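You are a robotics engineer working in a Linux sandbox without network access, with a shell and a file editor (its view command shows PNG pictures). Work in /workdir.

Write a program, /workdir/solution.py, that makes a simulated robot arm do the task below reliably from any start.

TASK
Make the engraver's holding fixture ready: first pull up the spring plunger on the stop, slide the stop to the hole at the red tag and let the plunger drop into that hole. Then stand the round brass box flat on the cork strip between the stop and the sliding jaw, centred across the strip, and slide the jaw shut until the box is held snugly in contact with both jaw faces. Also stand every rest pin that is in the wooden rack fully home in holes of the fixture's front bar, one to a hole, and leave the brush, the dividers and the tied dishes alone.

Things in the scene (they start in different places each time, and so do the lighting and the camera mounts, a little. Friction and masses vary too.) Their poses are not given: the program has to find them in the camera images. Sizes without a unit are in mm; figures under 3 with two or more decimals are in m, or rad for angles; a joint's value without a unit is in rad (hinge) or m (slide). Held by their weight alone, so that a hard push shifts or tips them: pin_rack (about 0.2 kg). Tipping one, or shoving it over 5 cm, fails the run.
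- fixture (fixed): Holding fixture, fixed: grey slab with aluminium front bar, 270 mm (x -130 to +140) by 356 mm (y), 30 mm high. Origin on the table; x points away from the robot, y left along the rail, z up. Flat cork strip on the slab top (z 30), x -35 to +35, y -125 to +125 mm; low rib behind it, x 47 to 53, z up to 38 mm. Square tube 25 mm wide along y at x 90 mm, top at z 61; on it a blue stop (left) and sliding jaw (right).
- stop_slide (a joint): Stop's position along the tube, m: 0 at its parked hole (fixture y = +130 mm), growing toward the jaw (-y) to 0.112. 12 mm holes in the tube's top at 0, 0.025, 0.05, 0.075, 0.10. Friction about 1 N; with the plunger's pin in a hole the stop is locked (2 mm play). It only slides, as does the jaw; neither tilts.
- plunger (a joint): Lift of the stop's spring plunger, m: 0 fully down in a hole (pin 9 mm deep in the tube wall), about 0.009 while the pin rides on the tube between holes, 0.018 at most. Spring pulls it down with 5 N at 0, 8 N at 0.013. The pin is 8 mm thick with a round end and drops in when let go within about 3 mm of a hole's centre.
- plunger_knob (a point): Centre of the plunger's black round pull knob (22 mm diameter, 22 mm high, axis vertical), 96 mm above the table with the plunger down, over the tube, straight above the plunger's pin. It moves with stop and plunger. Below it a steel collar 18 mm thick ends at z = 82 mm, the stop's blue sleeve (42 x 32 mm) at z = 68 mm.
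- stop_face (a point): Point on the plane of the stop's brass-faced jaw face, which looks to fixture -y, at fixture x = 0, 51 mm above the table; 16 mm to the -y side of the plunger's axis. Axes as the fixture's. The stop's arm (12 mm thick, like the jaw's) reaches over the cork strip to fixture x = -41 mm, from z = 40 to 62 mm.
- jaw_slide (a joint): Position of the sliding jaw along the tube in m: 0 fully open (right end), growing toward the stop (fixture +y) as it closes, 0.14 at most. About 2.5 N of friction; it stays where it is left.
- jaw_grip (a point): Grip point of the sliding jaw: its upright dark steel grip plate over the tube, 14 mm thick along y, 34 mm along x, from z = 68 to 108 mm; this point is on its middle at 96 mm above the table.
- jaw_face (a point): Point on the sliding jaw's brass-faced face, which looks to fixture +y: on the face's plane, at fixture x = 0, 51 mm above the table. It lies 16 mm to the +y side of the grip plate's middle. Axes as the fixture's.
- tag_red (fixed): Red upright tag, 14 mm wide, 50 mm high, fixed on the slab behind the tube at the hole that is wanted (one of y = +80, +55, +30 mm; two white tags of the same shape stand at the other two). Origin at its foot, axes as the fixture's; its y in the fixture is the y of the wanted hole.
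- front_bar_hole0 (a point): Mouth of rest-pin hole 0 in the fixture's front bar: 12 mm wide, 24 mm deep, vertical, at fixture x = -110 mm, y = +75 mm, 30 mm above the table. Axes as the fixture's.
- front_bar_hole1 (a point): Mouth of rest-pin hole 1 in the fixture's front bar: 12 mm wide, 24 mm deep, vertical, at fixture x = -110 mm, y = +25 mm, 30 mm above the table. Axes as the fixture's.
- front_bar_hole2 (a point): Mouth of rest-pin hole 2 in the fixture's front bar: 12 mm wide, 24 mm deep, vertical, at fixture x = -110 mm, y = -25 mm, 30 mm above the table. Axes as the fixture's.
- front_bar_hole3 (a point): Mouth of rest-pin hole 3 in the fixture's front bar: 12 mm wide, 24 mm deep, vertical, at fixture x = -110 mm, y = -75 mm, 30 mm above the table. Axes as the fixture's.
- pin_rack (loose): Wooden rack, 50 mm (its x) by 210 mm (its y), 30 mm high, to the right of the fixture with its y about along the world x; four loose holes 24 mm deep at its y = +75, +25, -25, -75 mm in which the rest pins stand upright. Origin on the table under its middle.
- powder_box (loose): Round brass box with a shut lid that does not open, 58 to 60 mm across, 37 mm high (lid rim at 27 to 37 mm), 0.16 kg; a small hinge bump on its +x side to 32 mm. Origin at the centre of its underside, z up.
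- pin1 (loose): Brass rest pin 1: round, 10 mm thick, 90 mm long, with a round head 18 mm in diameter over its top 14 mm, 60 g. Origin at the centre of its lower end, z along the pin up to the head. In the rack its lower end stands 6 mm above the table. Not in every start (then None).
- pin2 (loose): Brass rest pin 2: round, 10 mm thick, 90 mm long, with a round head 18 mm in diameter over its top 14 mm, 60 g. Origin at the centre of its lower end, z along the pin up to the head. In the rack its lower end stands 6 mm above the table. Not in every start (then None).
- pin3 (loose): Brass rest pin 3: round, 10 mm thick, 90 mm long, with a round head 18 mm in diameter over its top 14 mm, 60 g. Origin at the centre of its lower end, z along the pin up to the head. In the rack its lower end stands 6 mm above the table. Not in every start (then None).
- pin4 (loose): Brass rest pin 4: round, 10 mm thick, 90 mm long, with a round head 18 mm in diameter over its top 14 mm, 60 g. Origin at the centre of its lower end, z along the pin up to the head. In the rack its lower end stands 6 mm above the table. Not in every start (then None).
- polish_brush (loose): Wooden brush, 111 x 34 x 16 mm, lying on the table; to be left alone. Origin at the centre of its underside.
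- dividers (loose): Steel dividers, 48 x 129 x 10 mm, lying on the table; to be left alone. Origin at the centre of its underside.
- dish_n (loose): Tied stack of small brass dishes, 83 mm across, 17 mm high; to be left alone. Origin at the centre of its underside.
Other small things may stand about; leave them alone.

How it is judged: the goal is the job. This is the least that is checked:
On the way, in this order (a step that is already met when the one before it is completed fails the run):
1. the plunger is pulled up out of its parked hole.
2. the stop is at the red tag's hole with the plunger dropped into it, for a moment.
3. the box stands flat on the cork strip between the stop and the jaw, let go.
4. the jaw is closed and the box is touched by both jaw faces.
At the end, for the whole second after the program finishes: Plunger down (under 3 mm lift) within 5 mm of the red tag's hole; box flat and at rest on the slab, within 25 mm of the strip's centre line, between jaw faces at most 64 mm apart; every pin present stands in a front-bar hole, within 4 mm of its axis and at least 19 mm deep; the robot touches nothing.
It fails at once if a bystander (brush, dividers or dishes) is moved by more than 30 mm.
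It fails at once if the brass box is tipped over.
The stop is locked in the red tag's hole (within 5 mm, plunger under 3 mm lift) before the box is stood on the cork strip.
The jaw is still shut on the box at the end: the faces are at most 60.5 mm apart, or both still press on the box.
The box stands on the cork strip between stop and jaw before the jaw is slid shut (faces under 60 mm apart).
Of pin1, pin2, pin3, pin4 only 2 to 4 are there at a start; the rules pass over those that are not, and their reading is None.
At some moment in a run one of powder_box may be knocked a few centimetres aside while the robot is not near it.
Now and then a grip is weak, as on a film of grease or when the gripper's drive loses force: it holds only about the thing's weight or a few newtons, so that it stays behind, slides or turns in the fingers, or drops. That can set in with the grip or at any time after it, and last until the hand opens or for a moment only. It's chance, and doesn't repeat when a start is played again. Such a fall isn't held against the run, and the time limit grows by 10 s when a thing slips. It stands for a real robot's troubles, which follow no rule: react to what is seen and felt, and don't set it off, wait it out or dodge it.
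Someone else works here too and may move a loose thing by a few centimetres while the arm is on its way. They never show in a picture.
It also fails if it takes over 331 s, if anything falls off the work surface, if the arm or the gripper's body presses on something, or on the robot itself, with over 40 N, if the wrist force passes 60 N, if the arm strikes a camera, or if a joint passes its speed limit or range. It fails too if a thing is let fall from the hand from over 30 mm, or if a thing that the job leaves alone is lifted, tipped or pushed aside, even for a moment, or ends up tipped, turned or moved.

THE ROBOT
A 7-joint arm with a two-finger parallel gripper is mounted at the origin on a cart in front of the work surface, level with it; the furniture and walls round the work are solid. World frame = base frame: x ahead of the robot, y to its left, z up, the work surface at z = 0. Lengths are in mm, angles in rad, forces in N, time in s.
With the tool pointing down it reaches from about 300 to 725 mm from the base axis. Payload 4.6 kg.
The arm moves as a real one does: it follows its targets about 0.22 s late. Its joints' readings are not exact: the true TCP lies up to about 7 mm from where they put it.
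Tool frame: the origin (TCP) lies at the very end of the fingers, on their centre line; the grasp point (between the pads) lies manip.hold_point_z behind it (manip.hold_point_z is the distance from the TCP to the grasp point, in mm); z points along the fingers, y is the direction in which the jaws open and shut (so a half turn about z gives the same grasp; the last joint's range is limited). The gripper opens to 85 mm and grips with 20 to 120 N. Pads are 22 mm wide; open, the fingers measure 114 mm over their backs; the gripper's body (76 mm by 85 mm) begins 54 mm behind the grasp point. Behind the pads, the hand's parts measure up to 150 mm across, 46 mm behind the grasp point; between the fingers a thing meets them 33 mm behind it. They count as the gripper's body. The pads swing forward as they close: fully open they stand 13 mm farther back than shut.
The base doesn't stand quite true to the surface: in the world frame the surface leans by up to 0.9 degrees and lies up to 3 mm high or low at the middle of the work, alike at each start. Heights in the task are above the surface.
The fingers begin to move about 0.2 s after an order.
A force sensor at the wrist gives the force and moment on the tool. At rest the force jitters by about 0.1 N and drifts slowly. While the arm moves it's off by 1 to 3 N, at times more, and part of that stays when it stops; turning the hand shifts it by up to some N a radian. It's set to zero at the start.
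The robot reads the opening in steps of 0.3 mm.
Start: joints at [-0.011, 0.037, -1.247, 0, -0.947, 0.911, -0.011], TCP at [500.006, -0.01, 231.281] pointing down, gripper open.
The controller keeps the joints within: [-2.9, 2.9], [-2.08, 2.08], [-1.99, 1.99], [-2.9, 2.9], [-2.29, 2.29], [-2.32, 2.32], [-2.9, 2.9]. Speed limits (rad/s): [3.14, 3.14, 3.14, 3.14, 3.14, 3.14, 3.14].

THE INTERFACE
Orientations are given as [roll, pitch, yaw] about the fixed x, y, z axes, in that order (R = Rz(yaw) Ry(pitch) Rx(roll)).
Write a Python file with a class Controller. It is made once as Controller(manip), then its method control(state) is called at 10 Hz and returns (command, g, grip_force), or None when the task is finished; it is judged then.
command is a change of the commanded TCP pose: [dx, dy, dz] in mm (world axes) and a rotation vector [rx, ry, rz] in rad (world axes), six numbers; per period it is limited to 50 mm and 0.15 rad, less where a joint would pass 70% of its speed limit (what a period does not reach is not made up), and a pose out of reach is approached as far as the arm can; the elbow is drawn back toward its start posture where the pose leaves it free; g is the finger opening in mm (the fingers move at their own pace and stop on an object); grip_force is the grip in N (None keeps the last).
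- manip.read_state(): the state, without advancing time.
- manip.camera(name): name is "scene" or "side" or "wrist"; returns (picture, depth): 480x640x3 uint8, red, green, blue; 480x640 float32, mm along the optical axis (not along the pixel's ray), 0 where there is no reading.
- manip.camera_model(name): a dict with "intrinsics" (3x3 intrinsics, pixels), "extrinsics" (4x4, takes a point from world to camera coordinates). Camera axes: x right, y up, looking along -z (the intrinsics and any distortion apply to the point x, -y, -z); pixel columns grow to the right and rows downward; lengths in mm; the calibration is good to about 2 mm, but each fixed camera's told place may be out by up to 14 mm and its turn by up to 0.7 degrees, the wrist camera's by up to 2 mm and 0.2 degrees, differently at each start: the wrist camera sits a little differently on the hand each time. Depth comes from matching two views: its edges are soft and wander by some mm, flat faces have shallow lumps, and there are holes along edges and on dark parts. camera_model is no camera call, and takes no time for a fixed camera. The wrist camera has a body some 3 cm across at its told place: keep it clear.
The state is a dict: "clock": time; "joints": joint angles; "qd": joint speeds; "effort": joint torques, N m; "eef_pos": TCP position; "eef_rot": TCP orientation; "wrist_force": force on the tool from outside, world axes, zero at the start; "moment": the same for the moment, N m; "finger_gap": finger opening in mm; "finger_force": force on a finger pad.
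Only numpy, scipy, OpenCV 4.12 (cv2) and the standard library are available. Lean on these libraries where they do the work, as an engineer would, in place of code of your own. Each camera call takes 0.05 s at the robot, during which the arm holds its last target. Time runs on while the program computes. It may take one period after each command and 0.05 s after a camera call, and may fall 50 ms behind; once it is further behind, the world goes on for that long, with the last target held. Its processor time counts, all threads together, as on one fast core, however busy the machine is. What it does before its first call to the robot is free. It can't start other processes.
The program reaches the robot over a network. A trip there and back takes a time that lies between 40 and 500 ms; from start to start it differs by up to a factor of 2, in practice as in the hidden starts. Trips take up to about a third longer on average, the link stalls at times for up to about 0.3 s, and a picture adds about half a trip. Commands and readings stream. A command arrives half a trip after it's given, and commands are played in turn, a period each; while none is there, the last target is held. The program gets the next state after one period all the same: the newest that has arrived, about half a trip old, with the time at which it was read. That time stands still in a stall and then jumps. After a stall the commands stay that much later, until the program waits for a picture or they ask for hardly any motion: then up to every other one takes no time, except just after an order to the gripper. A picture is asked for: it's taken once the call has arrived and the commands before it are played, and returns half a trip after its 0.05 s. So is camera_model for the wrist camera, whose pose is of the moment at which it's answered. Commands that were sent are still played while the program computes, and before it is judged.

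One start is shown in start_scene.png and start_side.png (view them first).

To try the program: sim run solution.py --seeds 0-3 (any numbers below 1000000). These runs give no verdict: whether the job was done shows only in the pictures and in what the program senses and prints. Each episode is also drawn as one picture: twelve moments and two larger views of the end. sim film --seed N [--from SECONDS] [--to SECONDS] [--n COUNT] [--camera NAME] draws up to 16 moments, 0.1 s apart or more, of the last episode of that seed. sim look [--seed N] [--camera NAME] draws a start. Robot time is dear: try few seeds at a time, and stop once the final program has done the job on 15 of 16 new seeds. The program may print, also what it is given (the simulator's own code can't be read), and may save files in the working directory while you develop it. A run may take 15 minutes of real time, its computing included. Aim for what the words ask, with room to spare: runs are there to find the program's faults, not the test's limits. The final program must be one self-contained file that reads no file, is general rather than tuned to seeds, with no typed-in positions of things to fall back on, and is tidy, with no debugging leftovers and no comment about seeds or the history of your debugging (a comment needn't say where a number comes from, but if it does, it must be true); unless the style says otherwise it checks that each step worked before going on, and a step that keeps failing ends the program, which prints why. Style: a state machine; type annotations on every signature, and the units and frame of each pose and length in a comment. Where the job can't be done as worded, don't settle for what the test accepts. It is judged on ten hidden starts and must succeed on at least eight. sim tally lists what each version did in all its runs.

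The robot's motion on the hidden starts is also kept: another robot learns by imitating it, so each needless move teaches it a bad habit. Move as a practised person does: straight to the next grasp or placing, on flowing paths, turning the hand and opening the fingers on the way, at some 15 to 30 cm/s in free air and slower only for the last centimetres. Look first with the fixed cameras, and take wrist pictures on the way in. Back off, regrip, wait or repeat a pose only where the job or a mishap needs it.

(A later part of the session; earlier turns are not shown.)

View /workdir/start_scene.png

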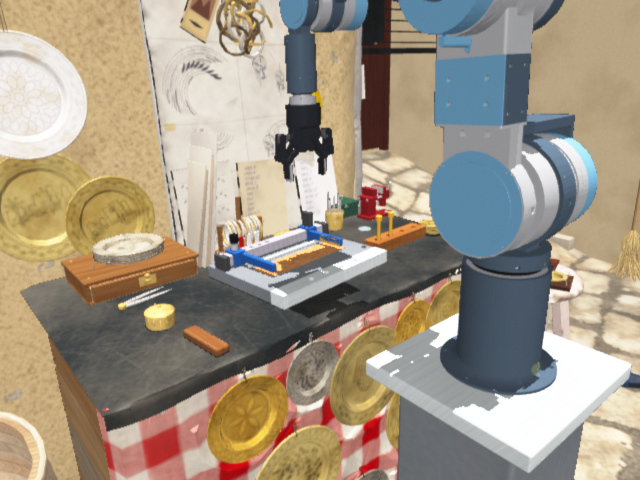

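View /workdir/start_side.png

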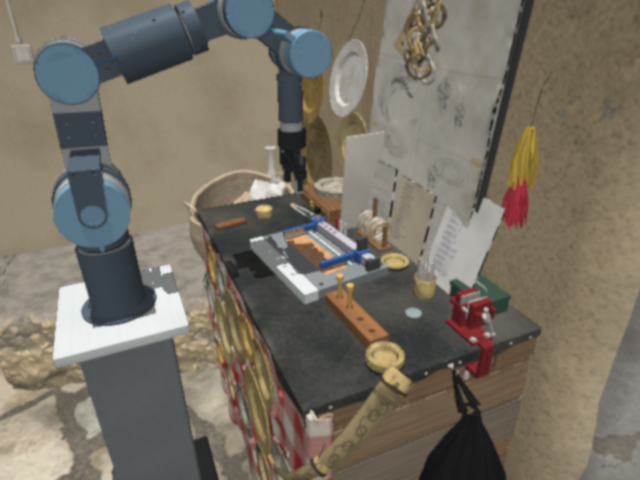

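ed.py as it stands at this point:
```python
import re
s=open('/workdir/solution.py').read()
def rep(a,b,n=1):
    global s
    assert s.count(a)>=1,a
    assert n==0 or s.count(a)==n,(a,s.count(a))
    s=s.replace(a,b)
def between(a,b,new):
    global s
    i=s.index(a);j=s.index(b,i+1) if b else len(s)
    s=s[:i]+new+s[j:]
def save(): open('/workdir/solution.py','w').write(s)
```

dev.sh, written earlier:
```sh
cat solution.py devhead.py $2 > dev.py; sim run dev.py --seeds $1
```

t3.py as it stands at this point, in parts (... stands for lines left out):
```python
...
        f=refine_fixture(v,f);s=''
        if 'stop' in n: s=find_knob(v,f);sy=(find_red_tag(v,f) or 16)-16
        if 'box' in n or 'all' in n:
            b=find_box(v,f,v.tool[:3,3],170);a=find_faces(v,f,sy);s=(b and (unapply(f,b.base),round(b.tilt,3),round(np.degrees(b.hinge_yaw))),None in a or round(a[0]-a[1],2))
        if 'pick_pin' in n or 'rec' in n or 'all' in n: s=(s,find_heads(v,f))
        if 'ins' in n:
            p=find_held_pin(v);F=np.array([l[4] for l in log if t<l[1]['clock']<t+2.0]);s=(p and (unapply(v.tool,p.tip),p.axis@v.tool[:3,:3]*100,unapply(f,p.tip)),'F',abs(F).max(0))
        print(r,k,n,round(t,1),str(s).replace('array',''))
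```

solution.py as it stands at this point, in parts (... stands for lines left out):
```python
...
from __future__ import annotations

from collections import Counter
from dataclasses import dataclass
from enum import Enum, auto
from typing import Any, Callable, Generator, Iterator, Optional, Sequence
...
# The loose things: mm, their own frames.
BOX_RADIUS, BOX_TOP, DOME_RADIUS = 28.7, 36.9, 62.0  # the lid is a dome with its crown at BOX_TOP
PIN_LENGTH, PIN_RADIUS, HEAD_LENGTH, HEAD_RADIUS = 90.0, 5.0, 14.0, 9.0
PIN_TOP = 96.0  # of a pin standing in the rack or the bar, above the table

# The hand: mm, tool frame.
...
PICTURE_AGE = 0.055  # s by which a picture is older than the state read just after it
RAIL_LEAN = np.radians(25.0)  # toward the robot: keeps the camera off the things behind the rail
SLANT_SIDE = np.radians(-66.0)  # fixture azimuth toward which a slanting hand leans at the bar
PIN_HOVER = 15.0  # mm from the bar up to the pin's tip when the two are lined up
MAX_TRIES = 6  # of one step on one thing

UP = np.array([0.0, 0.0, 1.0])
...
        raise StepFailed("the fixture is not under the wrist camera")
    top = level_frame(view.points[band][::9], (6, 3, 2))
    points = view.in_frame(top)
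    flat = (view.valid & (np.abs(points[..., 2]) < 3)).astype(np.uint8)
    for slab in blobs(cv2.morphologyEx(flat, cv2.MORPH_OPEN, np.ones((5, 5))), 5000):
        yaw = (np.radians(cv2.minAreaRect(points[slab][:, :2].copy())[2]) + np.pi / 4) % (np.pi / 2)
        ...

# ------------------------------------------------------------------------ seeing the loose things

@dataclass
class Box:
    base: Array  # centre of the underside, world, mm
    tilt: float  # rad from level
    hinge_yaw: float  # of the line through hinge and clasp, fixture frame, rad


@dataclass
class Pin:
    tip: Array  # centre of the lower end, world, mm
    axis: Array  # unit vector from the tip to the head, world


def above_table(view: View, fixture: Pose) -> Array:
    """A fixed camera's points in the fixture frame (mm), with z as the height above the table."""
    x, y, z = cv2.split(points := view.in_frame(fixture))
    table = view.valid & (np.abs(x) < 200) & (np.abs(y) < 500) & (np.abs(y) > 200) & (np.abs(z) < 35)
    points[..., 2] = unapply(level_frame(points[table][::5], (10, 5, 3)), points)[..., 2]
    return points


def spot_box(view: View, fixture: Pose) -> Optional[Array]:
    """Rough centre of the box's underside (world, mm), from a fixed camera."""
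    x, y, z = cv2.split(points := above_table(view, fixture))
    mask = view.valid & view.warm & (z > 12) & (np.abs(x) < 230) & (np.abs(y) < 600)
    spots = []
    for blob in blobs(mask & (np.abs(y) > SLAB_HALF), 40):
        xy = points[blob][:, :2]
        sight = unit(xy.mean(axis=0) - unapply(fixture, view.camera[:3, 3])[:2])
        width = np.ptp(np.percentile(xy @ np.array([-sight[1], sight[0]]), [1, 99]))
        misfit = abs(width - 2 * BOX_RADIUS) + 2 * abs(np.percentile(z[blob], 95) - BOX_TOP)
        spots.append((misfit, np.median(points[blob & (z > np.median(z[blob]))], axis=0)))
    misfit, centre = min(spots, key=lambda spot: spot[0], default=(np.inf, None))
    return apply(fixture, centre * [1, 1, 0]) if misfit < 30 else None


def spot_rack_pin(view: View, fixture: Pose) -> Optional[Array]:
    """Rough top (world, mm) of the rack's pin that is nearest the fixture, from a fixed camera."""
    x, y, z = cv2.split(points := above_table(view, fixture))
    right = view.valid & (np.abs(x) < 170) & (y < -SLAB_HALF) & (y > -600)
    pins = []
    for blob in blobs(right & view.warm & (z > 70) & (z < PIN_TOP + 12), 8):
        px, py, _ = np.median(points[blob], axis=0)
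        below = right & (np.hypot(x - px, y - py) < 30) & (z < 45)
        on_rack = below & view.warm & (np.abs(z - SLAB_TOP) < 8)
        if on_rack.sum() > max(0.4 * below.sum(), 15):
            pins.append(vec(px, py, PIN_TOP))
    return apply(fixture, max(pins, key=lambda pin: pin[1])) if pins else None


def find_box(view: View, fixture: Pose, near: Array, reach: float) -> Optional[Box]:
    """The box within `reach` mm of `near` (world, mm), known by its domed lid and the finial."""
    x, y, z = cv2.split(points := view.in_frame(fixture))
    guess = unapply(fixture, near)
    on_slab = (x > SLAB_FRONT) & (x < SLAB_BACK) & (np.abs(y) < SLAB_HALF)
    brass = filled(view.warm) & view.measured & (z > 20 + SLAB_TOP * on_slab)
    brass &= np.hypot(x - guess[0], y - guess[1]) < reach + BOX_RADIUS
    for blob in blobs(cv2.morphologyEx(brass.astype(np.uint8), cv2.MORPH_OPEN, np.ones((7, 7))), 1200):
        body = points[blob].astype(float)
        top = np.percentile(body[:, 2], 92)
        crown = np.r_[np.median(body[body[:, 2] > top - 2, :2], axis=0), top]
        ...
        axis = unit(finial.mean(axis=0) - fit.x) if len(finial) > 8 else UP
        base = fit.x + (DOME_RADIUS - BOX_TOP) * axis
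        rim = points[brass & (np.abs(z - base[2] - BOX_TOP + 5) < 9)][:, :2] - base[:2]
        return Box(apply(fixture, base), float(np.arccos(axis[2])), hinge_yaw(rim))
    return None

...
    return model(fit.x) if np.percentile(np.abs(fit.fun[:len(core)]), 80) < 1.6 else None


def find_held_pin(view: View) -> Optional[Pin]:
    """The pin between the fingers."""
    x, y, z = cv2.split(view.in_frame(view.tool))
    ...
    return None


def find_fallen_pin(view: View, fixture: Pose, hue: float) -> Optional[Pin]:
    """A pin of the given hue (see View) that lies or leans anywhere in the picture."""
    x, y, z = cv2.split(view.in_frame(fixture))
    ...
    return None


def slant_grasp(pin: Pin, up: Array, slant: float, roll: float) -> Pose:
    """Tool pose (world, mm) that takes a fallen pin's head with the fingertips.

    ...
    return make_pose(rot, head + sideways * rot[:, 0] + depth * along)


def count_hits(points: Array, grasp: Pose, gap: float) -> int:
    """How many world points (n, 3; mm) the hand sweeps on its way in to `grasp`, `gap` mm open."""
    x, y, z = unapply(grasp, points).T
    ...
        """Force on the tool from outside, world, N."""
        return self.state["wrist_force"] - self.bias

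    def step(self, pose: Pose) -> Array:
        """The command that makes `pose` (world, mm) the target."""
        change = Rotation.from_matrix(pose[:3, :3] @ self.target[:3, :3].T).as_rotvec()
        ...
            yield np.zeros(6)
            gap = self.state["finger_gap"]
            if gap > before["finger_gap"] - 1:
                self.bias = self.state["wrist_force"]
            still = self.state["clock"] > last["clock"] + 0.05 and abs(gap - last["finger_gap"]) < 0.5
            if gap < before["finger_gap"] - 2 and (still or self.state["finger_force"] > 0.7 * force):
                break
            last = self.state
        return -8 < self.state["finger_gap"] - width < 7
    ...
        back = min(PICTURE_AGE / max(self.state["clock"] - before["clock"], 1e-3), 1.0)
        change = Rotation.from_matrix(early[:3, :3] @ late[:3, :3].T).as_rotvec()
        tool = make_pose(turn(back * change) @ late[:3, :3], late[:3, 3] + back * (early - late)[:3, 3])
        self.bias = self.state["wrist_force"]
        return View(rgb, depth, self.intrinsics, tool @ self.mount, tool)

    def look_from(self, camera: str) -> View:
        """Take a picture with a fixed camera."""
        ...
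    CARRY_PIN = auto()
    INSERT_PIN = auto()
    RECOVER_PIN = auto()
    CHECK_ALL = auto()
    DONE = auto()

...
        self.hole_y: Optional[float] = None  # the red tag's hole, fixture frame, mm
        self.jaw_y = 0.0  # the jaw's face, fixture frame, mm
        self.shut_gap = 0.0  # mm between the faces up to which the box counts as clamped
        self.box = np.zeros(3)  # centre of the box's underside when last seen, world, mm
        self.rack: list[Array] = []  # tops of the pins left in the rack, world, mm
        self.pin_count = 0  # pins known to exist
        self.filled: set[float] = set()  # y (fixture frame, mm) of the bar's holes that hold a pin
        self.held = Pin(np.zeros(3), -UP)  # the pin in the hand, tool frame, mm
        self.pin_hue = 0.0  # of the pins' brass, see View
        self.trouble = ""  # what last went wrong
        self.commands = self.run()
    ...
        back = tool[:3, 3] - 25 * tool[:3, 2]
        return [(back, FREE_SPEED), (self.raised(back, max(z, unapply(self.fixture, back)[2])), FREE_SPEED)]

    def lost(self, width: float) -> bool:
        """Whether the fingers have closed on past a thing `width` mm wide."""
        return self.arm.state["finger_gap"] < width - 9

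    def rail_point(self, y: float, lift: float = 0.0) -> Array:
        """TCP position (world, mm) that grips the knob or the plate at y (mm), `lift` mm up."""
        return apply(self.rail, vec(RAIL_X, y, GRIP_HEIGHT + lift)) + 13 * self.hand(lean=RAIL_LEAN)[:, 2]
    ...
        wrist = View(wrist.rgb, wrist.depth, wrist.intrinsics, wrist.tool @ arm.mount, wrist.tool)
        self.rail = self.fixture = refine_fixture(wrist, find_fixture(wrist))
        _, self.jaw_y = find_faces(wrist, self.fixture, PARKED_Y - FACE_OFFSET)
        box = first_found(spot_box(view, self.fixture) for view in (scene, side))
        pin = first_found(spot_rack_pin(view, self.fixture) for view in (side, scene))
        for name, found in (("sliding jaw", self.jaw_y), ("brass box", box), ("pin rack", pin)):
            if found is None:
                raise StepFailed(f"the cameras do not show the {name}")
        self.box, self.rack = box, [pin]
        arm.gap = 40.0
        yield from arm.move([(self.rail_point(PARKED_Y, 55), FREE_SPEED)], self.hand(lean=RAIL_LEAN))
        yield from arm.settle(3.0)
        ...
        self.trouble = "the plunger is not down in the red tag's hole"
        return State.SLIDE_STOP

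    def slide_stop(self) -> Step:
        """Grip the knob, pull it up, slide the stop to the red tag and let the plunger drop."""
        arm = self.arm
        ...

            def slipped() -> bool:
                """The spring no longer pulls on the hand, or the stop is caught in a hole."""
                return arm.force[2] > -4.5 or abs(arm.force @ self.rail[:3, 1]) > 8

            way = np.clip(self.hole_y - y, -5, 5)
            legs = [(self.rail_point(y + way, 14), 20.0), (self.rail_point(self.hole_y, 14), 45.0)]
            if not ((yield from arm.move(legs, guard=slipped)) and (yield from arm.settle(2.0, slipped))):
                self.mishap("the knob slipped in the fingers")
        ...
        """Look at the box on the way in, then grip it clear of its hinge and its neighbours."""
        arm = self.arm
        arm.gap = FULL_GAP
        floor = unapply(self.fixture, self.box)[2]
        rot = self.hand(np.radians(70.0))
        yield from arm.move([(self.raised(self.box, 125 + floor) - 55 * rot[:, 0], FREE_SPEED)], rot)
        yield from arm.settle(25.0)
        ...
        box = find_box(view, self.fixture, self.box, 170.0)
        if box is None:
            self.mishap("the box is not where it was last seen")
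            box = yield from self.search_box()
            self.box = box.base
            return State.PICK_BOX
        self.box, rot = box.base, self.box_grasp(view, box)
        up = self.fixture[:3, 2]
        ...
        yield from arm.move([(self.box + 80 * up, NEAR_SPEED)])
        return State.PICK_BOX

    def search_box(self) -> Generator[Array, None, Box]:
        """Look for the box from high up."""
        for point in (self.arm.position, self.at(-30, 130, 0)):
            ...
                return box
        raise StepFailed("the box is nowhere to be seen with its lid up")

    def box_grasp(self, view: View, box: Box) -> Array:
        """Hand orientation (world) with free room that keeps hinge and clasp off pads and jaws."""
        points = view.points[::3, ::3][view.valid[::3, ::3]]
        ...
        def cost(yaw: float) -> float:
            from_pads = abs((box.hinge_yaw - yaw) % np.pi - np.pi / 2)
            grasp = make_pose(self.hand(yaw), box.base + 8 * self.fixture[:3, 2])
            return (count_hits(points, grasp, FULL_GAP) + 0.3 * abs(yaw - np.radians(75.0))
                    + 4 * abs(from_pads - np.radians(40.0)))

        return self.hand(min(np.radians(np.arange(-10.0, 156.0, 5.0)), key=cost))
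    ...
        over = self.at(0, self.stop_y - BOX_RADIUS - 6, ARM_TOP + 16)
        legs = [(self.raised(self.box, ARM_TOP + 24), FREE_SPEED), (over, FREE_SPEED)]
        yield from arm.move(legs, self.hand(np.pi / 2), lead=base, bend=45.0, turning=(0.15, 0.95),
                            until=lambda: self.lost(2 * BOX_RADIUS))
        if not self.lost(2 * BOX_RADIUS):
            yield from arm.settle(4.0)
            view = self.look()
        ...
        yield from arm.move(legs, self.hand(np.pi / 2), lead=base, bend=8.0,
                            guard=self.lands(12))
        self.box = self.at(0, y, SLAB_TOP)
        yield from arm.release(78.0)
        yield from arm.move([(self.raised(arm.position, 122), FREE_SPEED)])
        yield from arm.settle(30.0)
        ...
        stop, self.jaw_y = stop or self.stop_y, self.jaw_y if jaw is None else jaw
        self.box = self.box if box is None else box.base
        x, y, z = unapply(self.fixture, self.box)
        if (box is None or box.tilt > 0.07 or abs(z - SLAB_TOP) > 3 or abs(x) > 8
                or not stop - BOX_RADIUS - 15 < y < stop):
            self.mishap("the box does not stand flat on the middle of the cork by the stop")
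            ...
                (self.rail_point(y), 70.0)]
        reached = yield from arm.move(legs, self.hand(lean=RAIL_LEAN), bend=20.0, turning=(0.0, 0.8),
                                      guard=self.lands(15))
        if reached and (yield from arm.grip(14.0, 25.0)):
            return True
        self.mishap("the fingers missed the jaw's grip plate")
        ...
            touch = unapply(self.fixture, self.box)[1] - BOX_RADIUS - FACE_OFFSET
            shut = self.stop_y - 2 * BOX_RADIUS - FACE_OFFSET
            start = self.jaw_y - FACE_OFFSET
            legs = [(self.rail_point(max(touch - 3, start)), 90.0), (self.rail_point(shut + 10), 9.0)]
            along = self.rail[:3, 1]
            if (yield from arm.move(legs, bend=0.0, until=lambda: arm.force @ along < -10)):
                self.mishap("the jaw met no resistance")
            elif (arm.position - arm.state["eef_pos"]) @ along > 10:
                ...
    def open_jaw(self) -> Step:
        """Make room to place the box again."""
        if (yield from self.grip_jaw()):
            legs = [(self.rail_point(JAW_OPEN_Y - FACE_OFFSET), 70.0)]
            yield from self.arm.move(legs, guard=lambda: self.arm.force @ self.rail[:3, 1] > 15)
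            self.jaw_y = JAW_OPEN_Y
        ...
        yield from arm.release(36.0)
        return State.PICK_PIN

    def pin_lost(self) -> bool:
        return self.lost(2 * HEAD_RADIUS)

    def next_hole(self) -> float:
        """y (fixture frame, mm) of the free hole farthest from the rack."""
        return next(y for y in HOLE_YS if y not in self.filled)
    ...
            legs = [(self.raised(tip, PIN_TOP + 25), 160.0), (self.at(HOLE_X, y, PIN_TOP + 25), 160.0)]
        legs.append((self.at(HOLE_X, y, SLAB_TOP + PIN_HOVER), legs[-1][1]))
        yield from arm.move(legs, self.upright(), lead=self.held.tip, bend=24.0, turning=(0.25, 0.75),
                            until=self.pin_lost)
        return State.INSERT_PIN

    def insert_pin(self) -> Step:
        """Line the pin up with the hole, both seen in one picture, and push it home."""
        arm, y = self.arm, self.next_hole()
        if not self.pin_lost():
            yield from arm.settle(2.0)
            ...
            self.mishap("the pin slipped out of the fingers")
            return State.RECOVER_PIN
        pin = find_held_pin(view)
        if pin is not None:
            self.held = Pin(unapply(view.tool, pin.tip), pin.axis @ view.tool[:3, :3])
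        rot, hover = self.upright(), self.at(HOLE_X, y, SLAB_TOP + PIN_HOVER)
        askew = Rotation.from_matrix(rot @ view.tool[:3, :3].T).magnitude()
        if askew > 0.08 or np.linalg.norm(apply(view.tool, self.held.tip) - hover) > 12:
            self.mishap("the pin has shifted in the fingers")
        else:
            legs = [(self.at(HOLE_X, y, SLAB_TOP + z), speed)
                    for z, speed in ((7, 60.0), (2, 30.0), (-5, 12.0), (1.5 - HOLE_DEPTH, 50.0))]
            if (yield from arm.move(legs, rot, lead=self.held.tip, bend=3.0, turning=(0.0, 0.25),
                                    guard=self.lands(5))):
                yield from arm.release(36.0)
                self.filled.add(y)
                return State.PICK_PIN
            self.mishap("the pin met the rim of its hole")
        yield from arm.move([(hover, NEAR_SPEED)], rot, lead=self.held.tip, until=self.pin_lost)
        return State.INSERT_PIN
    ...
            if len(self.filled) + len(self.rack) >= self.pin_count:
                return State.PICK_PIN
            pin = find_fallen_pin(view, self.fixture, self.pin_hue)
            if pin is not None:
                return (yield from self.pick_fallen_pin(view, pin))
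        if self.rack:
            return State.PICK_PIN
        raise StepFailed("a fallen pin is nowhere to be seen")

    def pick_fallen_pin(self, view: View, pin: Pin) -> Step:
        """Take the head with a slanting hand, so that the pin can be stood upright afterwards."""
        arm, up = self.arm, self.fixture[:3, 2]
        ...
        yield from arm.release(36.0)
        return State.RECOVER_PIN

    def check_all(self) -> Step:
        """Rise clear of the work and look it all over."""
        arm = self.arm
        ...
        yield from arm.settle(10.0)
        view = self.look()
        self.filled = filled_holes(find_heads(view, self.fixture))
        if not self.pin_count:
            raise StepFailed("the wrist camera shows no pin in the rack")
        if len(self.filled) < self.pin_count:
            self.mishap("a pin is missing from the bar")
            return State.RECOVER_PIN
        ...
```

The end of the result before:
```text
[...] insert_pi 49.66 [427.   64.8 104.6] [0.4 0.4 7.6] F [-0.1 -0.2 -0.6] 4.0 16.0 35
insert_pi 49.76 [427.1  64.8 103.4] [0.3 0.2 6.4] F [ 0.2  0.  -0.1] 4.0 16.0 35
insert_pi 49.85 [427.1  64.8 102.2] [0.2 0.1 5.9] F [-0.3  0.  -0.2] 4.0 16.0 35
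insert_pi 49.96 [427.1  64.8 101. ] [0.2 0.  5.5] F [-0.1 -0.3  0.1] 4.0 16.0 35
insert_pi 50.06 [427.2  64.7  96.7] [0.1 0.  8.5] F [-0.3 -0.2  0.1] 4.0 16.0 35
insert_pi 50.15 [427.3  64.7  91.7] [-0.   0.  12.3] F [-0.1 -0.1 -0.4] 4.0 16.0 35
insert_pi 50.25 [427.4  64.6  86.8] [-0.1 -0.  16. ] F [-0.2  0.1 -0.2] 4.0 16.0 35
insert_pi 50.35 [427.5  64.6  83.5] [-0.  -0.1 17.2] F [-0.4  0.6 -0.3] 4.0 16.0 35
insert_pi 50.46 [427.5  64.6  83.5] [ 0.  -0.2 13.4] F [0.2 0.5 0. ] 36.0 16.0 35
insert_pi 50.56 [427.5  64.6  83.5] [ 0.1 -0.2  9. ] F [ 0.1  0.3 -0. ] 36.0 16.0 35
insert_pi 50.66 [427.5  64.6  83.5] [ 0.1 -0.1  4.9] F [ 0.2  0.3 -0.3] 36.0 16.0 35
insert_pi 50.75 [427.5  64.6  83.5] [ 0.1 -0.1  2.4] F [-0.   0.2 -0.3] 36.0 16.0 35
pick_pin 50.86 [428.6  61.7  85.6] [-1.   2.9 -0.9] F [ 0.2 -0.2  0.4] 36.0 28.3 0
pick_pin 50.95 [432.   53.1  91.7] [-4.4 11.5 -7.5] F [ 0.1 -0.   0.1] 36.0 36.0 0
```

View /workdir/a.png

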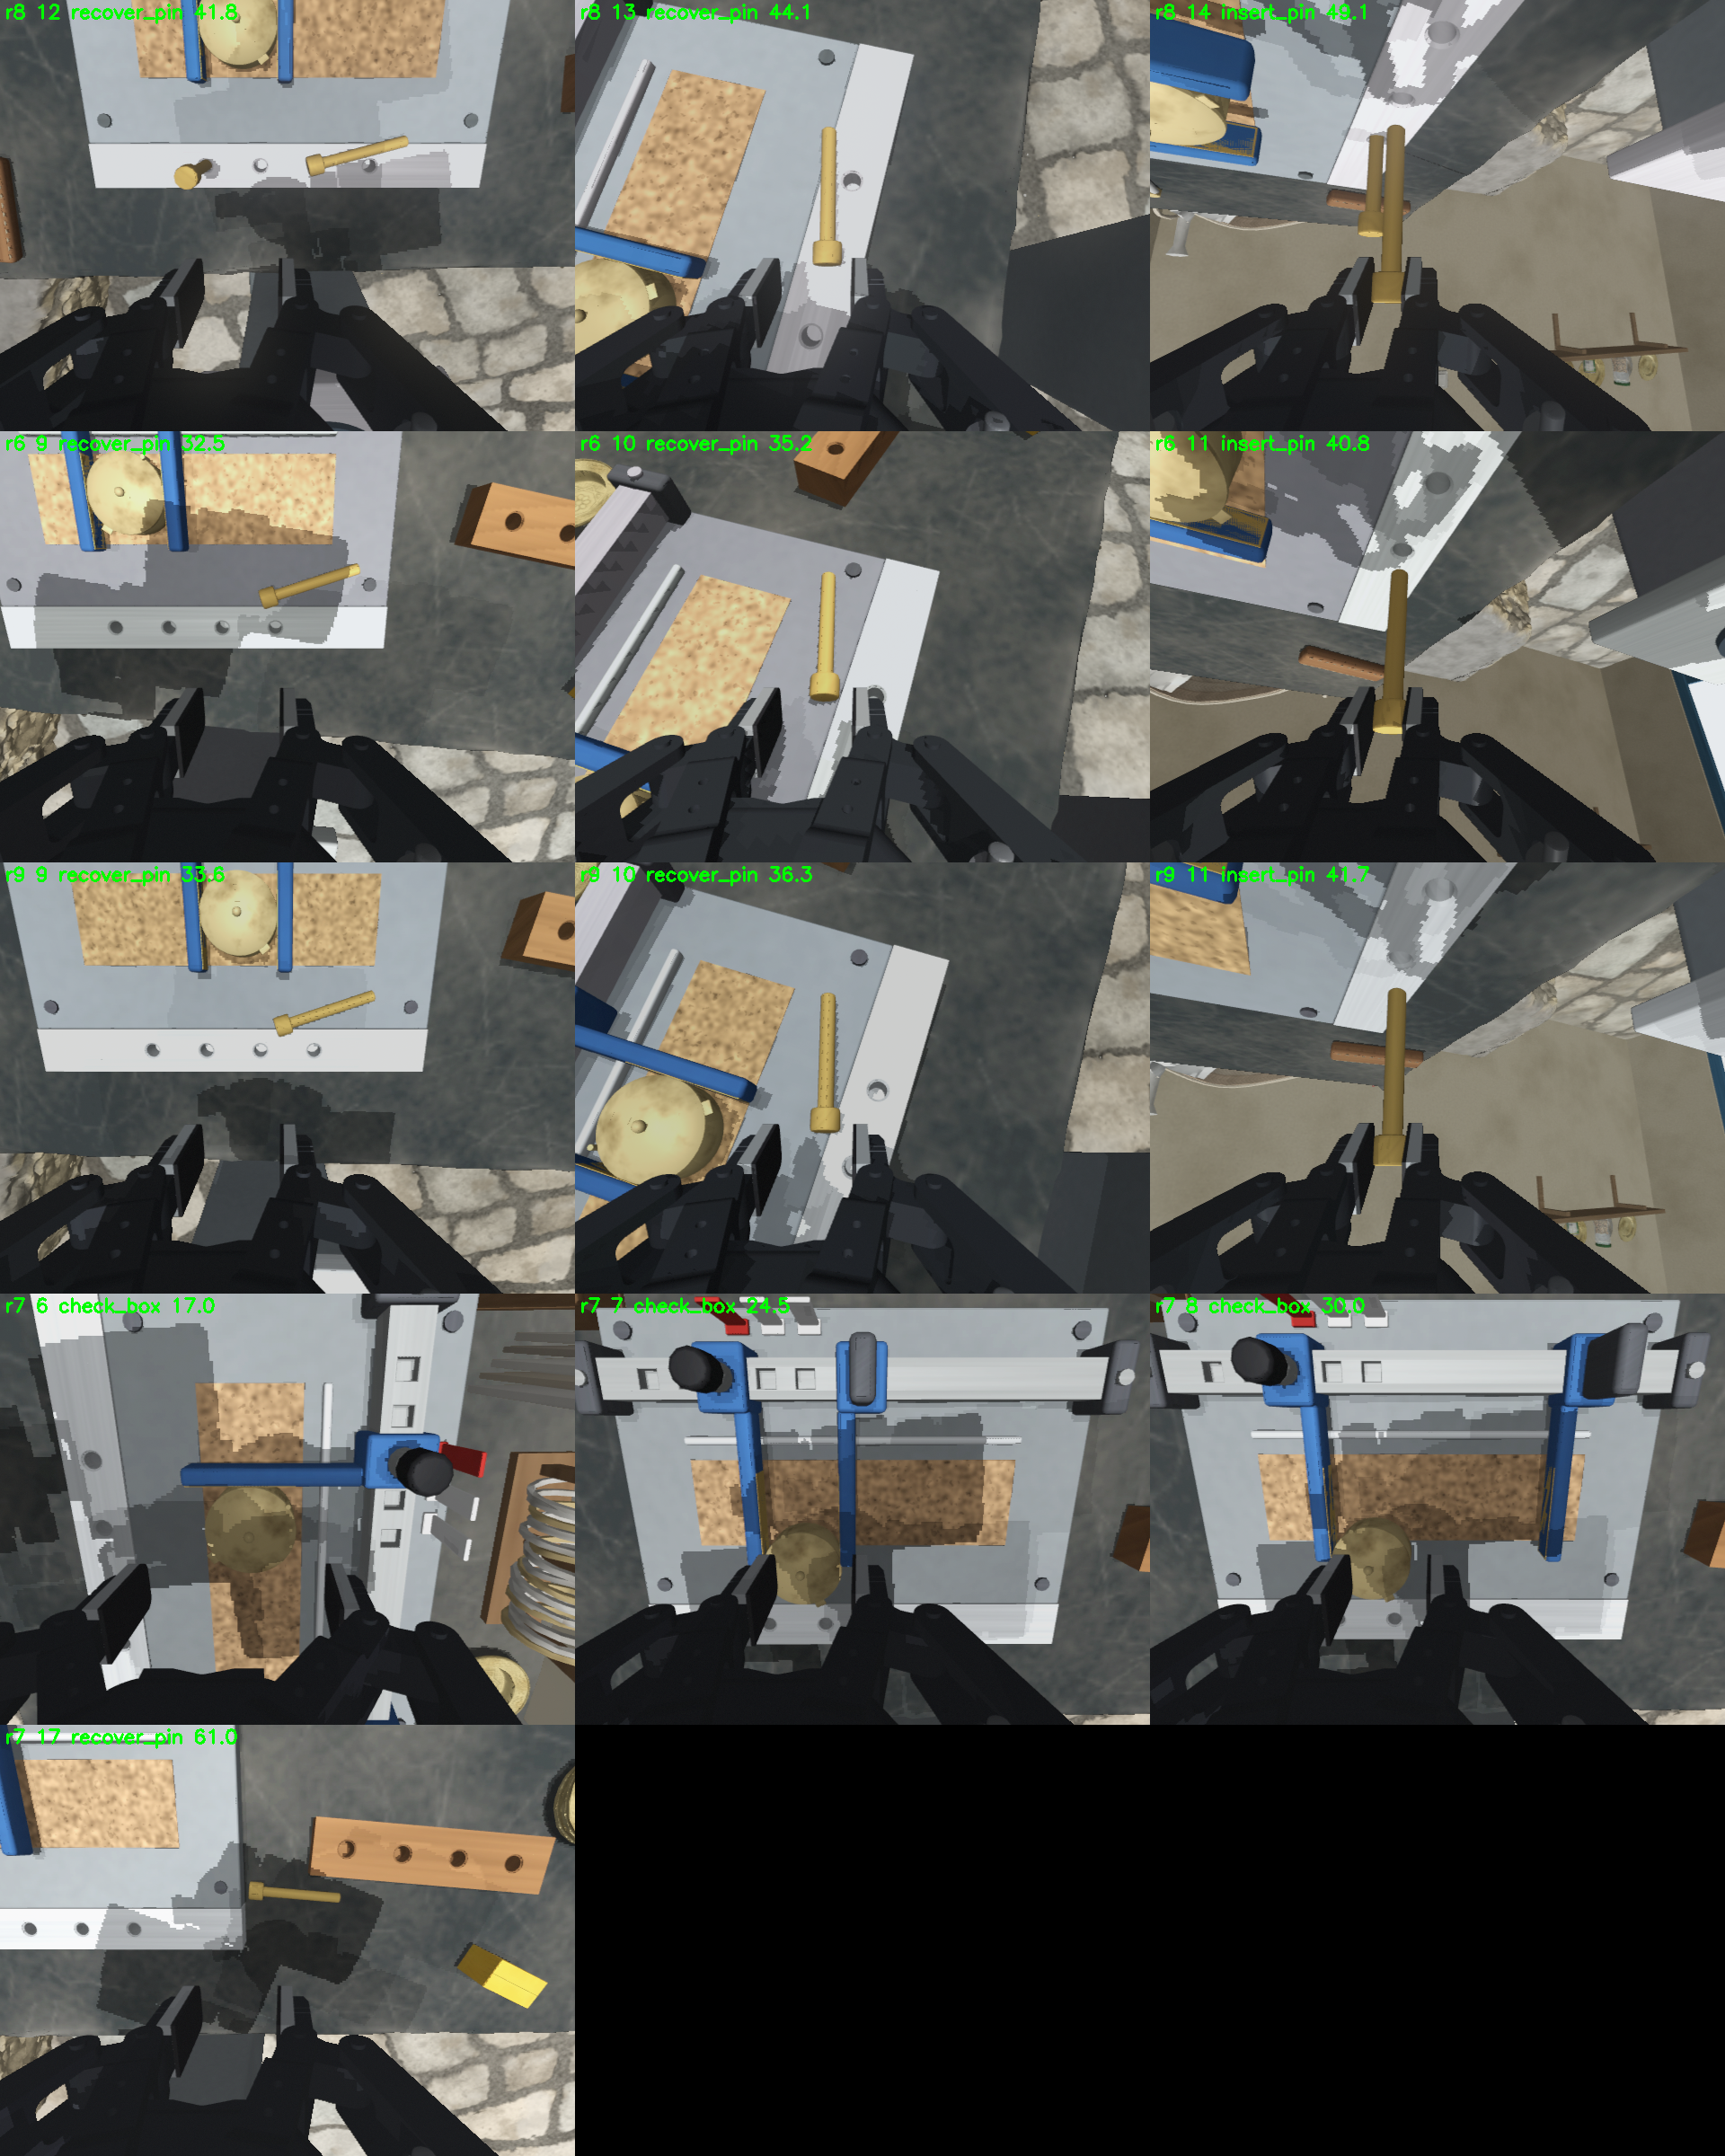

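```bash
cd /workdir; cat > e2.py <<'E'
from ed import *
rep("MAX_TRIES = 6","MAX_TRIES = 8")
rep("PIN_TOP = 96.0","FEWEST_PINS = 2\nPIN_TOP = 96.0")
rep("flat = (view.valid & (np.abs","flat = (view.valid & ~view.warm & (np.abs")
rep("    tilt: float  # rad from level\n","    axis: Array  # unit vector from the underside to the lid, world\n")
rep("Box(apply(fixture, base), float(np.arccos(axis[2])), hinge_yaw(rim))","Box(apply(fixture, base), fixture[:3, :3] @ axis, hinge_yaw(rim))")
rep("box.tilt > 0.07","box.axis @ self.fixture[:3, 2] < np.cos(0.07)")
between("def find_held_pin","def find_fallen_pin",'''def held_patch(view: View) -> Optional[Array]:
    """Mask of the brass that is between the pads, with what sticks out of them; None if none is."""
    x, y, z = cv2.split(view.in_frame(view.tool))
    reach = np.hypot(x, z + 10)
    between = view.measured & (np.abs(y) < 13) & (reach < 100)
    near = cv2.dilate(between.astype(np.uint8), np.ones((5, 5))) > 0
    return next((blob for blob in blobs(filled(view.warm & near), 100)
                 if (blob & between & (reach < 32)).sum() > 50), None)


''')
between("def slant_grasp","def count_hits",'''@dataclass
class PinGrasp:
    """A way to take a fallen pin with the fingertips, the hand coming from beyond its head."""

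    slant: float  # rad between the hand and the pin's axis
    roll: float  # rad round the pin's axis, from straight above
    station: float  # mm along the pin from its tip
    flipped: bool = False  # by a half turn of the hand

    @property
    def width(self) -> float:
        """Of the pin where it is gripped, mm."""
        return 2 * (HEAD_RADIUS if self.station > PIN_LENGTH - HEAD_LENGTH else PIN_RADIUS)

    @property
    def room(self) -> float:
        """Height (mm) of the gripped point over what the pin lies on."""
        return float(np.interp(self.station, [0, PIN_LENGTH - HEAD_LENGTH], [PIN_RADIUS, HEAD_RADIUS]))

    def pose(self, pin: Pin, up: Array) -> Pose:
        """Of the tool in the world frame, mm."""
        below = turn(self.roll * pin.axis) @ unit(pin.axis * (pin.axis @ up) - up)
        z = np.sin(self.slant) * below - np.cos(self.slant) * pin.axis
        x = (np.cos(self.slant) * below + np.sin(self.slant) * pin.axis) * (1 if self.flipped else -1)
        y = np.cross(z, x)
        sideways = 6.0 * (x @ up)  # mm: puts the pin near the pads' lower corners
        corner = (PAD_HALF - abs(sideways)) * abs(x @ up) + (self.width / 2 + 7) * abs(y @ up)
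        depth = (self.room - 1.5 - corner) / max(-z @ up, 0.3)
        return make_pose(np.c_[x, y, z], pin.tip + self.station * pin.axis + sideways * x + depth * z)


def choose_pin_grasp(view: View, pin: Pin, up: Array) -> Optional[PinGrasp]:
    """The best grasp with free room: slanting if possible, so that the pin can be stood up."""
    points = view.points[::2, ::2][view.valid[::2, ::2]]
    points = points[np.linalg.norm(points - pin.tip, axis=1) < 320]
    points = points[pin_distance(pin, points) > 4]
    outward = unit(pin.tip * [1, 1, 0])  # from the robot's base
    head, rolls = PIN_LENGTH - HEAD_LENGTH / 2, np.radians([0.0, 12.0, -12.0])
    slanting = [PinGrasp(slant, roll, head) for roll in rolls for slant in np.radians([15.0, 32.0, 48.0, 58.0])]
    square = [PinGrasp(np.pi / 2, roll, station, flipped) for roll in rolls
              for station in (55.0, head, 35.0, 15.0) for flipped in (False, True)]
    for grasp in slanting + square:
        pose = grasp.pose(pin, up)
        yaw = split_turn(pose[:3, :3])[2] - np.arctan2(outward[1], outward[0])
        if -pose[:3, 2] @ up < np.cos(np.radians(48.0)) or abs(pose[:3, 2] @ outward) > 0.42 or abs(yaw) > 2.3:
            continue  # too near the arm's limits
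        floor = (pin.tip + grasp.station * pin.axis) @ up - grasp.room
        if count_hits(points[points @ up > floor + 3], pose, grasp.width + PIN_CLEARANCE) <= 8:
            return grasp
    return None


''')
rep("MAX_TRIES = 8","PIN_CLEARANCE = 14.0  # mm by which the fingers open wider than a fallen pin\nMAX_TRIES = 8")
# arm
rep('''    def step(self, pose''','''    def empty(self) -> bool:
        """Whether the gripping fingers have closed as far as ordered, so hold nothing."""
        return self.state["finger_gap"] < self.gap + 2.5

    def step(self, pose''')
rep('''        self.bias = self.state["wrist_force"]
        return View''','''        self.bias = self.state["wrist_force"]
        if np.abs(self.state["qd"]).max() < 0.006 and np.linalg.norm(late[:3, 3] - self.position) > 3:
            self.target = late  # the controller has cut a command short
        return View''')
between("    def lost(self","    def rail_point","")
between("    def pin_lost","    def next_hole","")
rep("until=lambda: self.lost(2 * BOX_RADIUS)","until=arm.empty")
rep("self.lost(2 * BOX_RADIUS)","arm.empty()",0)
rep("self.pin_lost","arm.empty",0)
rep("self.pin_count = 0  #","self.pin_count = FEWEST_PINS  #")
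rep('''        if not self.pin_count:
            raise StepFailed("the wrist camera shows no pin in the rack")
''','')
# survey
between("        box = first_found(spot_box","        arm.gap = 40.0",'''        if self.jaw_y is None:
            raise StepFailed("the wrist camera does not show the sliding jaw")
        self.box = first_found(spot_box(view, self.fixture) for view in (scene, side))
        pin = first_found(spot_rack_pin(view, self.fixture) for view in (side, scene))
        self.rack = [] if pin is None else [pin]
''')
rep("self.box = np.zeros(3)  # centre","self.box: Optional[Array] = None  # centre")
rep("arm.force[2] > -4.5","arm.force[2] > -4.8")
rep("""way = np.clip(self.hole_y - y, -5, 5)
            legs = [(self.rail_point(y + way, 14), 20.0), (self.rail_point(self.hole_y, 14), 45.0)]""","""way = np.clip(self.hole_y - y, -10, 10)  # mm: gently, until the pin has surely left its hole
            legs = [(self.rail_point(y + way, 14), 20.0), (self.rail_point(self.hole_y, 14), 38.0)]""")
# box
rep('''        floor = unapply(self.fixture, self.box)[2]
''','''        if self.box is None:
            self.box = yield from self.search_box()
        floor = unapply(self.fixture, self.box)[2]
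''')
rep('''            box = yield from self.search_box()
            self.box = box.base
''','''            self.box = None
''')
between("    def search_box","    def box_grasp",'''    def search_box(self) -> Generator[Array, None, Array]:
        """Look for the box from high up; the centre of its underside (world, mm)."""
        for point in (self.arm.position, self.at(-40, 0, 0), self.at(-40, 2 * SLAB_HALF, 0)):
            yield from self.arm.move([(self.raised(point, 240), FREE_SPEED)], self.hand())
            yield from self.arm.settle(10.0)
            box = find_box(self.look(), self.fixture, point, 300.0)
            if box is not None:
                return box.base
        raise StepFailed("the box is nowhere to be seen with its lid up")

''')
rep('''            return (count_hits(points, grasp, FULL_GAP) + 0.3 * abs(yaw - np.radians(75.0))
                    + 4 * abs(from_pads - np.radians(40.0)))''','''            hits = sum(count_hits(points, grasp, gap) for gap in (FULL_GAP, 2 * BOX_RADIUS))
            return hits / 5 + 0.3 * abs(yaw - np.radians(75.0)) + 4 * abs(from_pads - np.radians(40.0))''')
between("        if arm.empty():\n            self.mishap(\"the box slipped","        yield from arm.release(78.0)",'''        if arm.empty() or held_patch(view) is None:
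            self.mishap("the box slipped out of the fingers")
            self.box = self.raised(arm.state["eef_pos"], 0.0)
            return State.PICK_BOX
        rot, box = self.hand(np.pi / 2), find_box(view, self.fixture, apply(view.tool, base), 25.0)
        if box is not None:
            base, askew = unapply(view.tool, box.base), swing(box.axis, self.fixture[:3, 2])
            if 0.06 < np.linalg.norm(askew) < 0.5:
                rot = turn(askew) @ rot
        y = (find_faces(view, self.fixture, self.stop_y)[0] or self.stop_y) - BOX_RADIUS
        legs = [(self.at(0, y - 5, ARM_TOP), NEAR_SPEED), (self.at(0, y - 4, SLAB_TOP + 5), 80.0),
                (self.at(0, y - 0.5, SLAB_TOP + 0.7), 20.0)]
        yield from arm.move(legs, rot, lead=base, bend=8.0, turning=(0.0, 0.6),
                            guard=lambda: arm.force[2] > 12 or arm.empty())
        self.box = self.at(0, y, SLAB_TOP)
        if unapply(self.fixture, apply(arm.target, base))[2] > SLAB_TOP + 15 and not arm.empty():
            self.mishap("the box met something on its way down")
            self.box = apply(arm.target, base)
            return State.PLACE_BOX
''')
rep("arm.grip(14.0, 25.0)","arm.grip(14.0, 20.0)")
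rep("legs = [(self.rail_point(max(touch - 3, start)), 90.0), (self.rail_point(shut + 10), 9.0)]","legs = [(self.rail_point(max(touch - 3, start), JAW_EASE), 90.0),\n                    (self.rail_point(shut + 10, JAW_EASE), 9.0)]")
rep("arm.force @ along < -10","arm.force @ along < -9")
rep("self.rail_point(JAW_OPEN_Y - FACE_OFFSET)","self.rail_point(JAW_OPEN_Y - FACE_OFFSET, JAW_EASE)")
rep("PIN_HOVER = 15.0","JAW_EASE = 1.5  # mm the hand rises as it slides the jaw: the closing pads press down on the plate\nPIN_HOVER = 15.0")
# pins
rep('''        if arm.empty():
            self.mishap("the pin slipped out of the fingers")
            return State.RECOVER_PIN
        pin = find_held_pin(view)
''','''        if arm.empty() or (patch := held_patch(view)) is None:
            self.mishap("the pin slipped out of the fingers")
            return State.RECOVER_PIN
        pin = fit_pin(view, patch)
''')
rep('''                                    guard=self.lands(5))):
                yield from arm.release(36.0)''','''                                    guard=lambda: arm.force[2] > 5 or arm.empty())):
                yield from arm.release(36.0)''')
rep('''            self.mishap("the pin met the rim of its hole")''','''            self.mishap("the pin did not go down its hole")''')
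between("    def pick_fallen_pin","    def check_all",'''    def pick_fallen_pin(self) -> Step:
        """Grip the fallen pin, after another look at it from close by."""
        arm, up = self.arm, self.fixture[:3, 2]
        pin, grasp = self.fallen
        pose = grasp.pose(pin, up)
        legs = [(self.raised(apply(pose, -70 * UP), 150), FREE_SPEED),
                (apply(pose, -70 * UP), FREE_SPEED), (apply(pose, -45 * UP), NEAR_SPEED)]
        arm.gap = grasp.width + PIN_CLEARANCE
        yield from arm.move(legs, pose[:3, :3], turning=(0.0, 0.5), guard=self.lands(15))
        yield from arm.settle(2.0)
        seen = find_fallen_pin(arm.look(), self.fixture, self.pin_hue)
        if seen is None or np.linalg.norm(seen.tip - pin.tip) > 25 or seen.axis @ pin.axis < 0.95:
            self.mishap("the fallen pin is not where it was seen")
            return State.RECOVER_PIN
        pose = grasp.pose(seen, up)
        legs = [(apply(pose, -25 * UP), 80.0), (apply(pose, -6 * UP), 50.0), (pose[:3, 3], 15.0)]
        yield from arm.move(legs, pose[:3, :3], bend=6.0, turning=(0.0, 0.4), guard=self.lands(6))
        if not (yield from arm.grip(grasp.width, 30.0)):
            self.mishap("the fingers missed the fallen pin")
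            yield from arm.release(grasp.width + PIN_CLEARANCE)
            return State.RECOVER_PIN
        self.held = Pin(unapply(arm.target, seen.tip), seen.axis @ arm.target[:3, :3])
        return State.CARRY_PIN if grasp.slant < np.pi / 2 else State.LAY_PIN

    def lay_pin(self) -> Step:
        """Lay a pin that could only be gripped square on the open slab, its head to the free side."""
        arm, up = self.arm, self.fixture[:3, 2]
        grasp = replace(self.fallen[1], roll=0.0)
        rise = (HEAD_RADIUS - PIN_RADIUS) / (PIN_LENGTH - HEAD_LENGTH)
        laid = Pin(self.at(-75, -65, SLAB_TOP + PIN_RADIUS + 1.5), self.fixture[:3, :3] @ unit(vec(0, -1, rise)))
        pose = grasp.pose(laid, up)
        legs = [(self.raised(arm.position, PIN_TOP + 30), 160.0), (self.raised(pose[:3, 3], PIN_TOP + 30), 160.0),
                (pose[:3, 3] + 35 * up, 160.0)]
        yield from arm.move(legs, pose[:3, :3], turning=(0.3, 0.75), until=arm.empty)
        if not arm.empty():
            yield from arm.settle(3.0)
            self.look()
            spot = self.raised(pose[:3, 3], SLAB_TOP + 3.0)
            yield from arm.move([(spot + 6 * up, 80.0), (spot, 15.0)], guard=self.lands(5))
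            yield from arm.release(grasp.width + PIN_CLEARANCE)
        return State.RECOVER_PIN

''')
rep('''            if pin is not None:
                return (yield from self.pick_fallen_pin(view, pin))
        if self.rack:
            return State.PICK_PIN
        raise StepFailed("a fallen pin is nowhere to be seen")''','''            grasp = pin and choose_pin_grasp(view, pin, self.fixture[:3, 2])
            if grasp is not None:
                self.fallen = pin, grasp
                return State.PICK_FALLEN_PIN
            if pin is not None:
                break
        if self.rack:
            return State.PICK_PIN
        raise StepFailed("a pin is nowhere to be seen" if pin is None
                         else "there is no room for the fingers round a fallen pin")''')
rep("    CHECK_ALL = auto()","    PICK_FALLEN_PIN = auto()\n    LAY_PIN = auto()\n    CHECK_ALL = auto()")
rep("        self.pin_hue = 0.0","        self.fallen: Optional[tuple[Pin, PinGrasp]] = None  # a fallen pin and how to take it\n        self.pin_hue = 0.0")
rep("import dataclass","import dataclass, replace")
save()
E
python3 e2.py; sed -i 's/p=find_held_pin(v);/b=held_patch(v);p=None if b is None else fit_pin(v,b);/; s/round(b.tilt,3)/round(np.arccos(b.axis@f[:3,2]),3)/' t3.py
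python3 - <<'E'
from show import *
import time
for r,k in ((7,17),(8,12),(6,9),(9,9)):
    log,pics=load(r);n,t,v,f=pics[k];f=refine_fixture(v,f);t=time.process_time()
    p=find_fallen_pin(v,f,0.66);print(unapply(f,p.tip),p.axis,choose_pin_grasp(v,p,f[:3,2]),time.process_time()-t)
for r in range(2,10):
    log,pics=load(r);print([held_patch(v) is not None for n,t,v,f in pics if n in('place_box','insert_pin')])
E
cat > h_mix.py <<'E'

_rng=np.random.default_rng()
_H=dict(last='',k=0,n=Counter(),knob=int(_rng.integers(14,34)),box=int(_rng.integers(2,20)),pin=int(_rng.integers(3,10)),rim=False)
_ins=_Base.insert_pin
def _hook(s,r):
    H=_H
    if s.name!=H['last']: H['n'][s.name]+=1;H['k']=0
    H['last']=s.name;H['k']+=1
    for name,key,nth,gap,dur in (('slide_stop','knob',1,24.0,8),('place_box','box',1,64.0,3),('carry_pin','pin',2,26.0,3)):
        if s.name==name and H['n'][name]==nth and H[key]<=H['k']<H[key]+dur:
            if H['k']==H[key]: print('INJECT',key,H[key],s.arm.state['clock'])
            return r[0],gap,r[2]
    return r
Controller.hook=_hook
_fp=fit_pin
def fit_pin(v,b):
    p=_fp(v,b)
    if p is not None and not _H['rim']:
        _H['rim']=True;a=_rng.uniform(0,6.28);d=_rng.choice([2.0,3.0,6.0]);p.tip=p.tip+d*vec(np.cos(a),np.sin(a),0);print('INJECT rim',d,a)
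    return p
E
sh dev.sh 8-11 h_mix.py
```

```text
[ -83.8 -275.1    4.9] [0.1 1.  0. ] PinGrasp(slant=1.5707963267948966, roll=np.float64(0.0), station=55.0, flipped=False) 0.11803325200000003
[ -87.4 -103.7   34.6] [-0.2  1.   0. ] PinGrasp(slant=np.float64(1.0122909661567112), roll=np.float64(0.0), station=83.0, flipped=False) 0.0734164070000003
[ -55.7 -147.2   34.4] [-0.4  0.9  0. ] PinGrasp(slant=np.float64(0.8377580409572782), roll=np.float64(0.0), station=83.0, flipped=False) 0.09303421399999978
[ -59.9 -124.4   34.3] [-0.4  0.9  0. ] PinGrasp(slant=np.float64(0.8377580409572782), roll=np.float64(0.0), station=83.0, flipped=False) 0.07108822999999997
[True, True, True]
[True, True, True, True]
[True, True, True, True, True]
[True, True, True, True, True]
[True, True, True]
[True, True, True]
[True, True, False, True, True]
[True, True, True, True, True]
seed 8: ran (71.98 s, 0.56 s of it while the program computed)
  peaks (forces smoothed over 0.04 s; joint_speed as a share of its limit): {'wrist_N': 38.93, 'joint_speed': 0.34}; upsets: ['powder_box was moved 16 mm at 13.9 s', 'powder_box knocked at 35.7 s']
  printed:
    INJECT knob 19 4.6333
    5.4 s: the knob slipped in the fingers
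    INJECT box 6 17.8667
    18.8 s: the box slipped out of the fingers
    INJECT rim 6.0 1.2919164658368418
    42.4 s: the pin did not go down its hole
    INJECT pin 4 49.9583
    50.8 s: the pin slipped out of the fingers
    Done: stop locked, box clamped, 3 pins home.
    r11 survey@0.1 check_stop@2.5 slide_stop@2.8 check_stop@6.4 slide_stop@6.6 check_stop@12.3 pick_box@12.6 place_box@17.4 pick_box@18.8 place_box@22.9 check_box@27.6 close_jaw@27.9 check_box@34.4 pick_pin@34.6 carry_pin@38.0 insert_pin@40.2 insert_pin@42.7 pick_pin@45.1 carry_pin@49.7 insert_pin@50.8 recover_pin@50.8 pick_pin@52.1 carry_pin@54.8 insert_pin@57.2 pick_pin@59.8 carry_pin@64.3 insert_pin@66.7 pick_pin@69.2 check_all@69.2
seed 9: ran (79.08 s, 0.61 s of it while the program computed)
  peaks (forces smoothed over 0.04 s; joint_speed as a share of its limit): {'wrist_N': 29.36, 'joint_speed': 0.35}; upsets: ['powder_box was moved 22 mm at 14.8 s', 'powder_box knocked at 46.0 s']
  printed:
    INJECT knob 30 5.4917
    6.2 s: the knob slipped in the fingers
    INJECT box 3 18.0083
    18.8 s: the box slipped out of the fingers
    INJECT rim 3.0 3.990511093954418
    41.2 s: the pin did not go down its hole
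    49.0 s: the pin slipped out of the fingers
    Done: stop locked, box clamped, 4 pins home.
    r13 survey@0.0 check_stop@2.4 slide_stop@2.5 check_stop@7.3 slide_stop@7.5 check_stop@13.3 pick_box@13.5 place_box@17.8 pick_box@18.8 place_box@22.4 check_box@27.1 close_jaw@27.4 check_box@33.2 pick_pin@33.4 carry_pin@36.6 insert_pin@39.0 insert_pin@41.5 pick_pin@43.9 carry_pin@48.3 insert_pin@49.0 recover_pin@49.0 pick_pin@50.2 carry_pin@52.7 insert_pin@55.0 pick_pin@57.4 carry_pin@62.1 insert_pin@64.4 pick_pin@66.9 carry_pin@71.3 insert_pin@73.6 pick_pin@76.2 check_all@76.2
seed 10: ran (73.96 s, 0.38 s of it while the program computed)
  peaks (forces smoothed over 0.04 s; joint_speed as a share of its limit): {'wrist_N': 30.19, 'joint_speed': 0.55}; upsets: ['powder_box knocked at 55.2 s']
  printed:
    INJECT knob 19 4.6083
    5.5 s: the knob slipped in the fingers
    INJECT box 16 19.5167
    20.9 s: the box slipped out of the fingers
    INJECT rim 3.0 5.619847833902036
    INJECT pin 6 49.2417
    50.1 s: the pin slipped out of the fingers
    Done: stop locked, box clamped, 3 pins home.
    r10 survey@0.1 check_stop@2.5 slide_stop@2.8 check_stop@6.7 slide_stop@7.1 check_stop@12.9 pick_box@13.2 place_box@18.0 pick_box@20.9 place_box@24.6 check_box@28.7 close_jaw@29.0 check_box@36.0 pick_pin@36.3 carry_pin@39.6 insert_pin@41.6 pick_pin@44.2 carry_pin@48.8 insert_pin@50.1 recover_pin@50.1 pick_fallen_pin@51.7 carry_pin@56.0 insert_pin@59.3 pick_pin@61.9 carry_pin@66.3 insert_pin@68.5 pick_pin@71.1 check_all@71.1
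seed 11: ran (91.13 s, 1.07 s of it while the program computed)
  peaks (forces smoothed over 0.04 s; joint_speed as a share of its limit): {'wrist_N': 28.64, 'joint_speed': 0.49}; upsets: ['powder_box knocked at 35.5 s']
  printed:
    INJECT knob 19 4.375
    5.2 s: the knob slipped in the fingers
    INJECT box 4 17.3167
    18.1 s: the box slipped out of the fingers
    INJECT rim 2.0 5.6647180691382175
    INJECT pin 6 46.7083
    47.6 s: the pin slipped out of the fingers
    Done: stop locked, box clamped, 4 pins home.
    r12 survey@0.1 check_stop@2.4 slide_stop@2.6 check_stop@6.2 slide_stop@6.4 check_stop@12.0 pick_box@12.2 place_box@17.0 pick_box@18.1 place_box@22.0 check_box@26.9 close_jaw@27.1 check_box@34.0 pick_pin@34.2 carry_pin@37.6 insert_pin@39.7 pick_pin@42.0 carry_pin@46.2 insert_pin@47.6 recover_pin@47.6 pick_fallen_pin@49.1 lay_pin@52.6 recover_pin@57.5 pick_fallen_pin@59.7 carry_pin@64.6 insert_pin@67.8 pick_pin@70.5 carry_pin@74.6 insert_pin@76.7 pick_pin@79.3 carry_pin@83.5 insert_pin@85.5 pick_pin@88.2 check_all@88.2
seed 8 drawn, picture: /workdir/pics/film_21_8.png
seed 9 drawn, picture: /workdir/pics/film_21_9.png
seed 10 drawn, picture: /workdir/pics/film_21_10.png
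seed 11 drawn, picture: /workdir/pics/film_21_11.png
4 run
```

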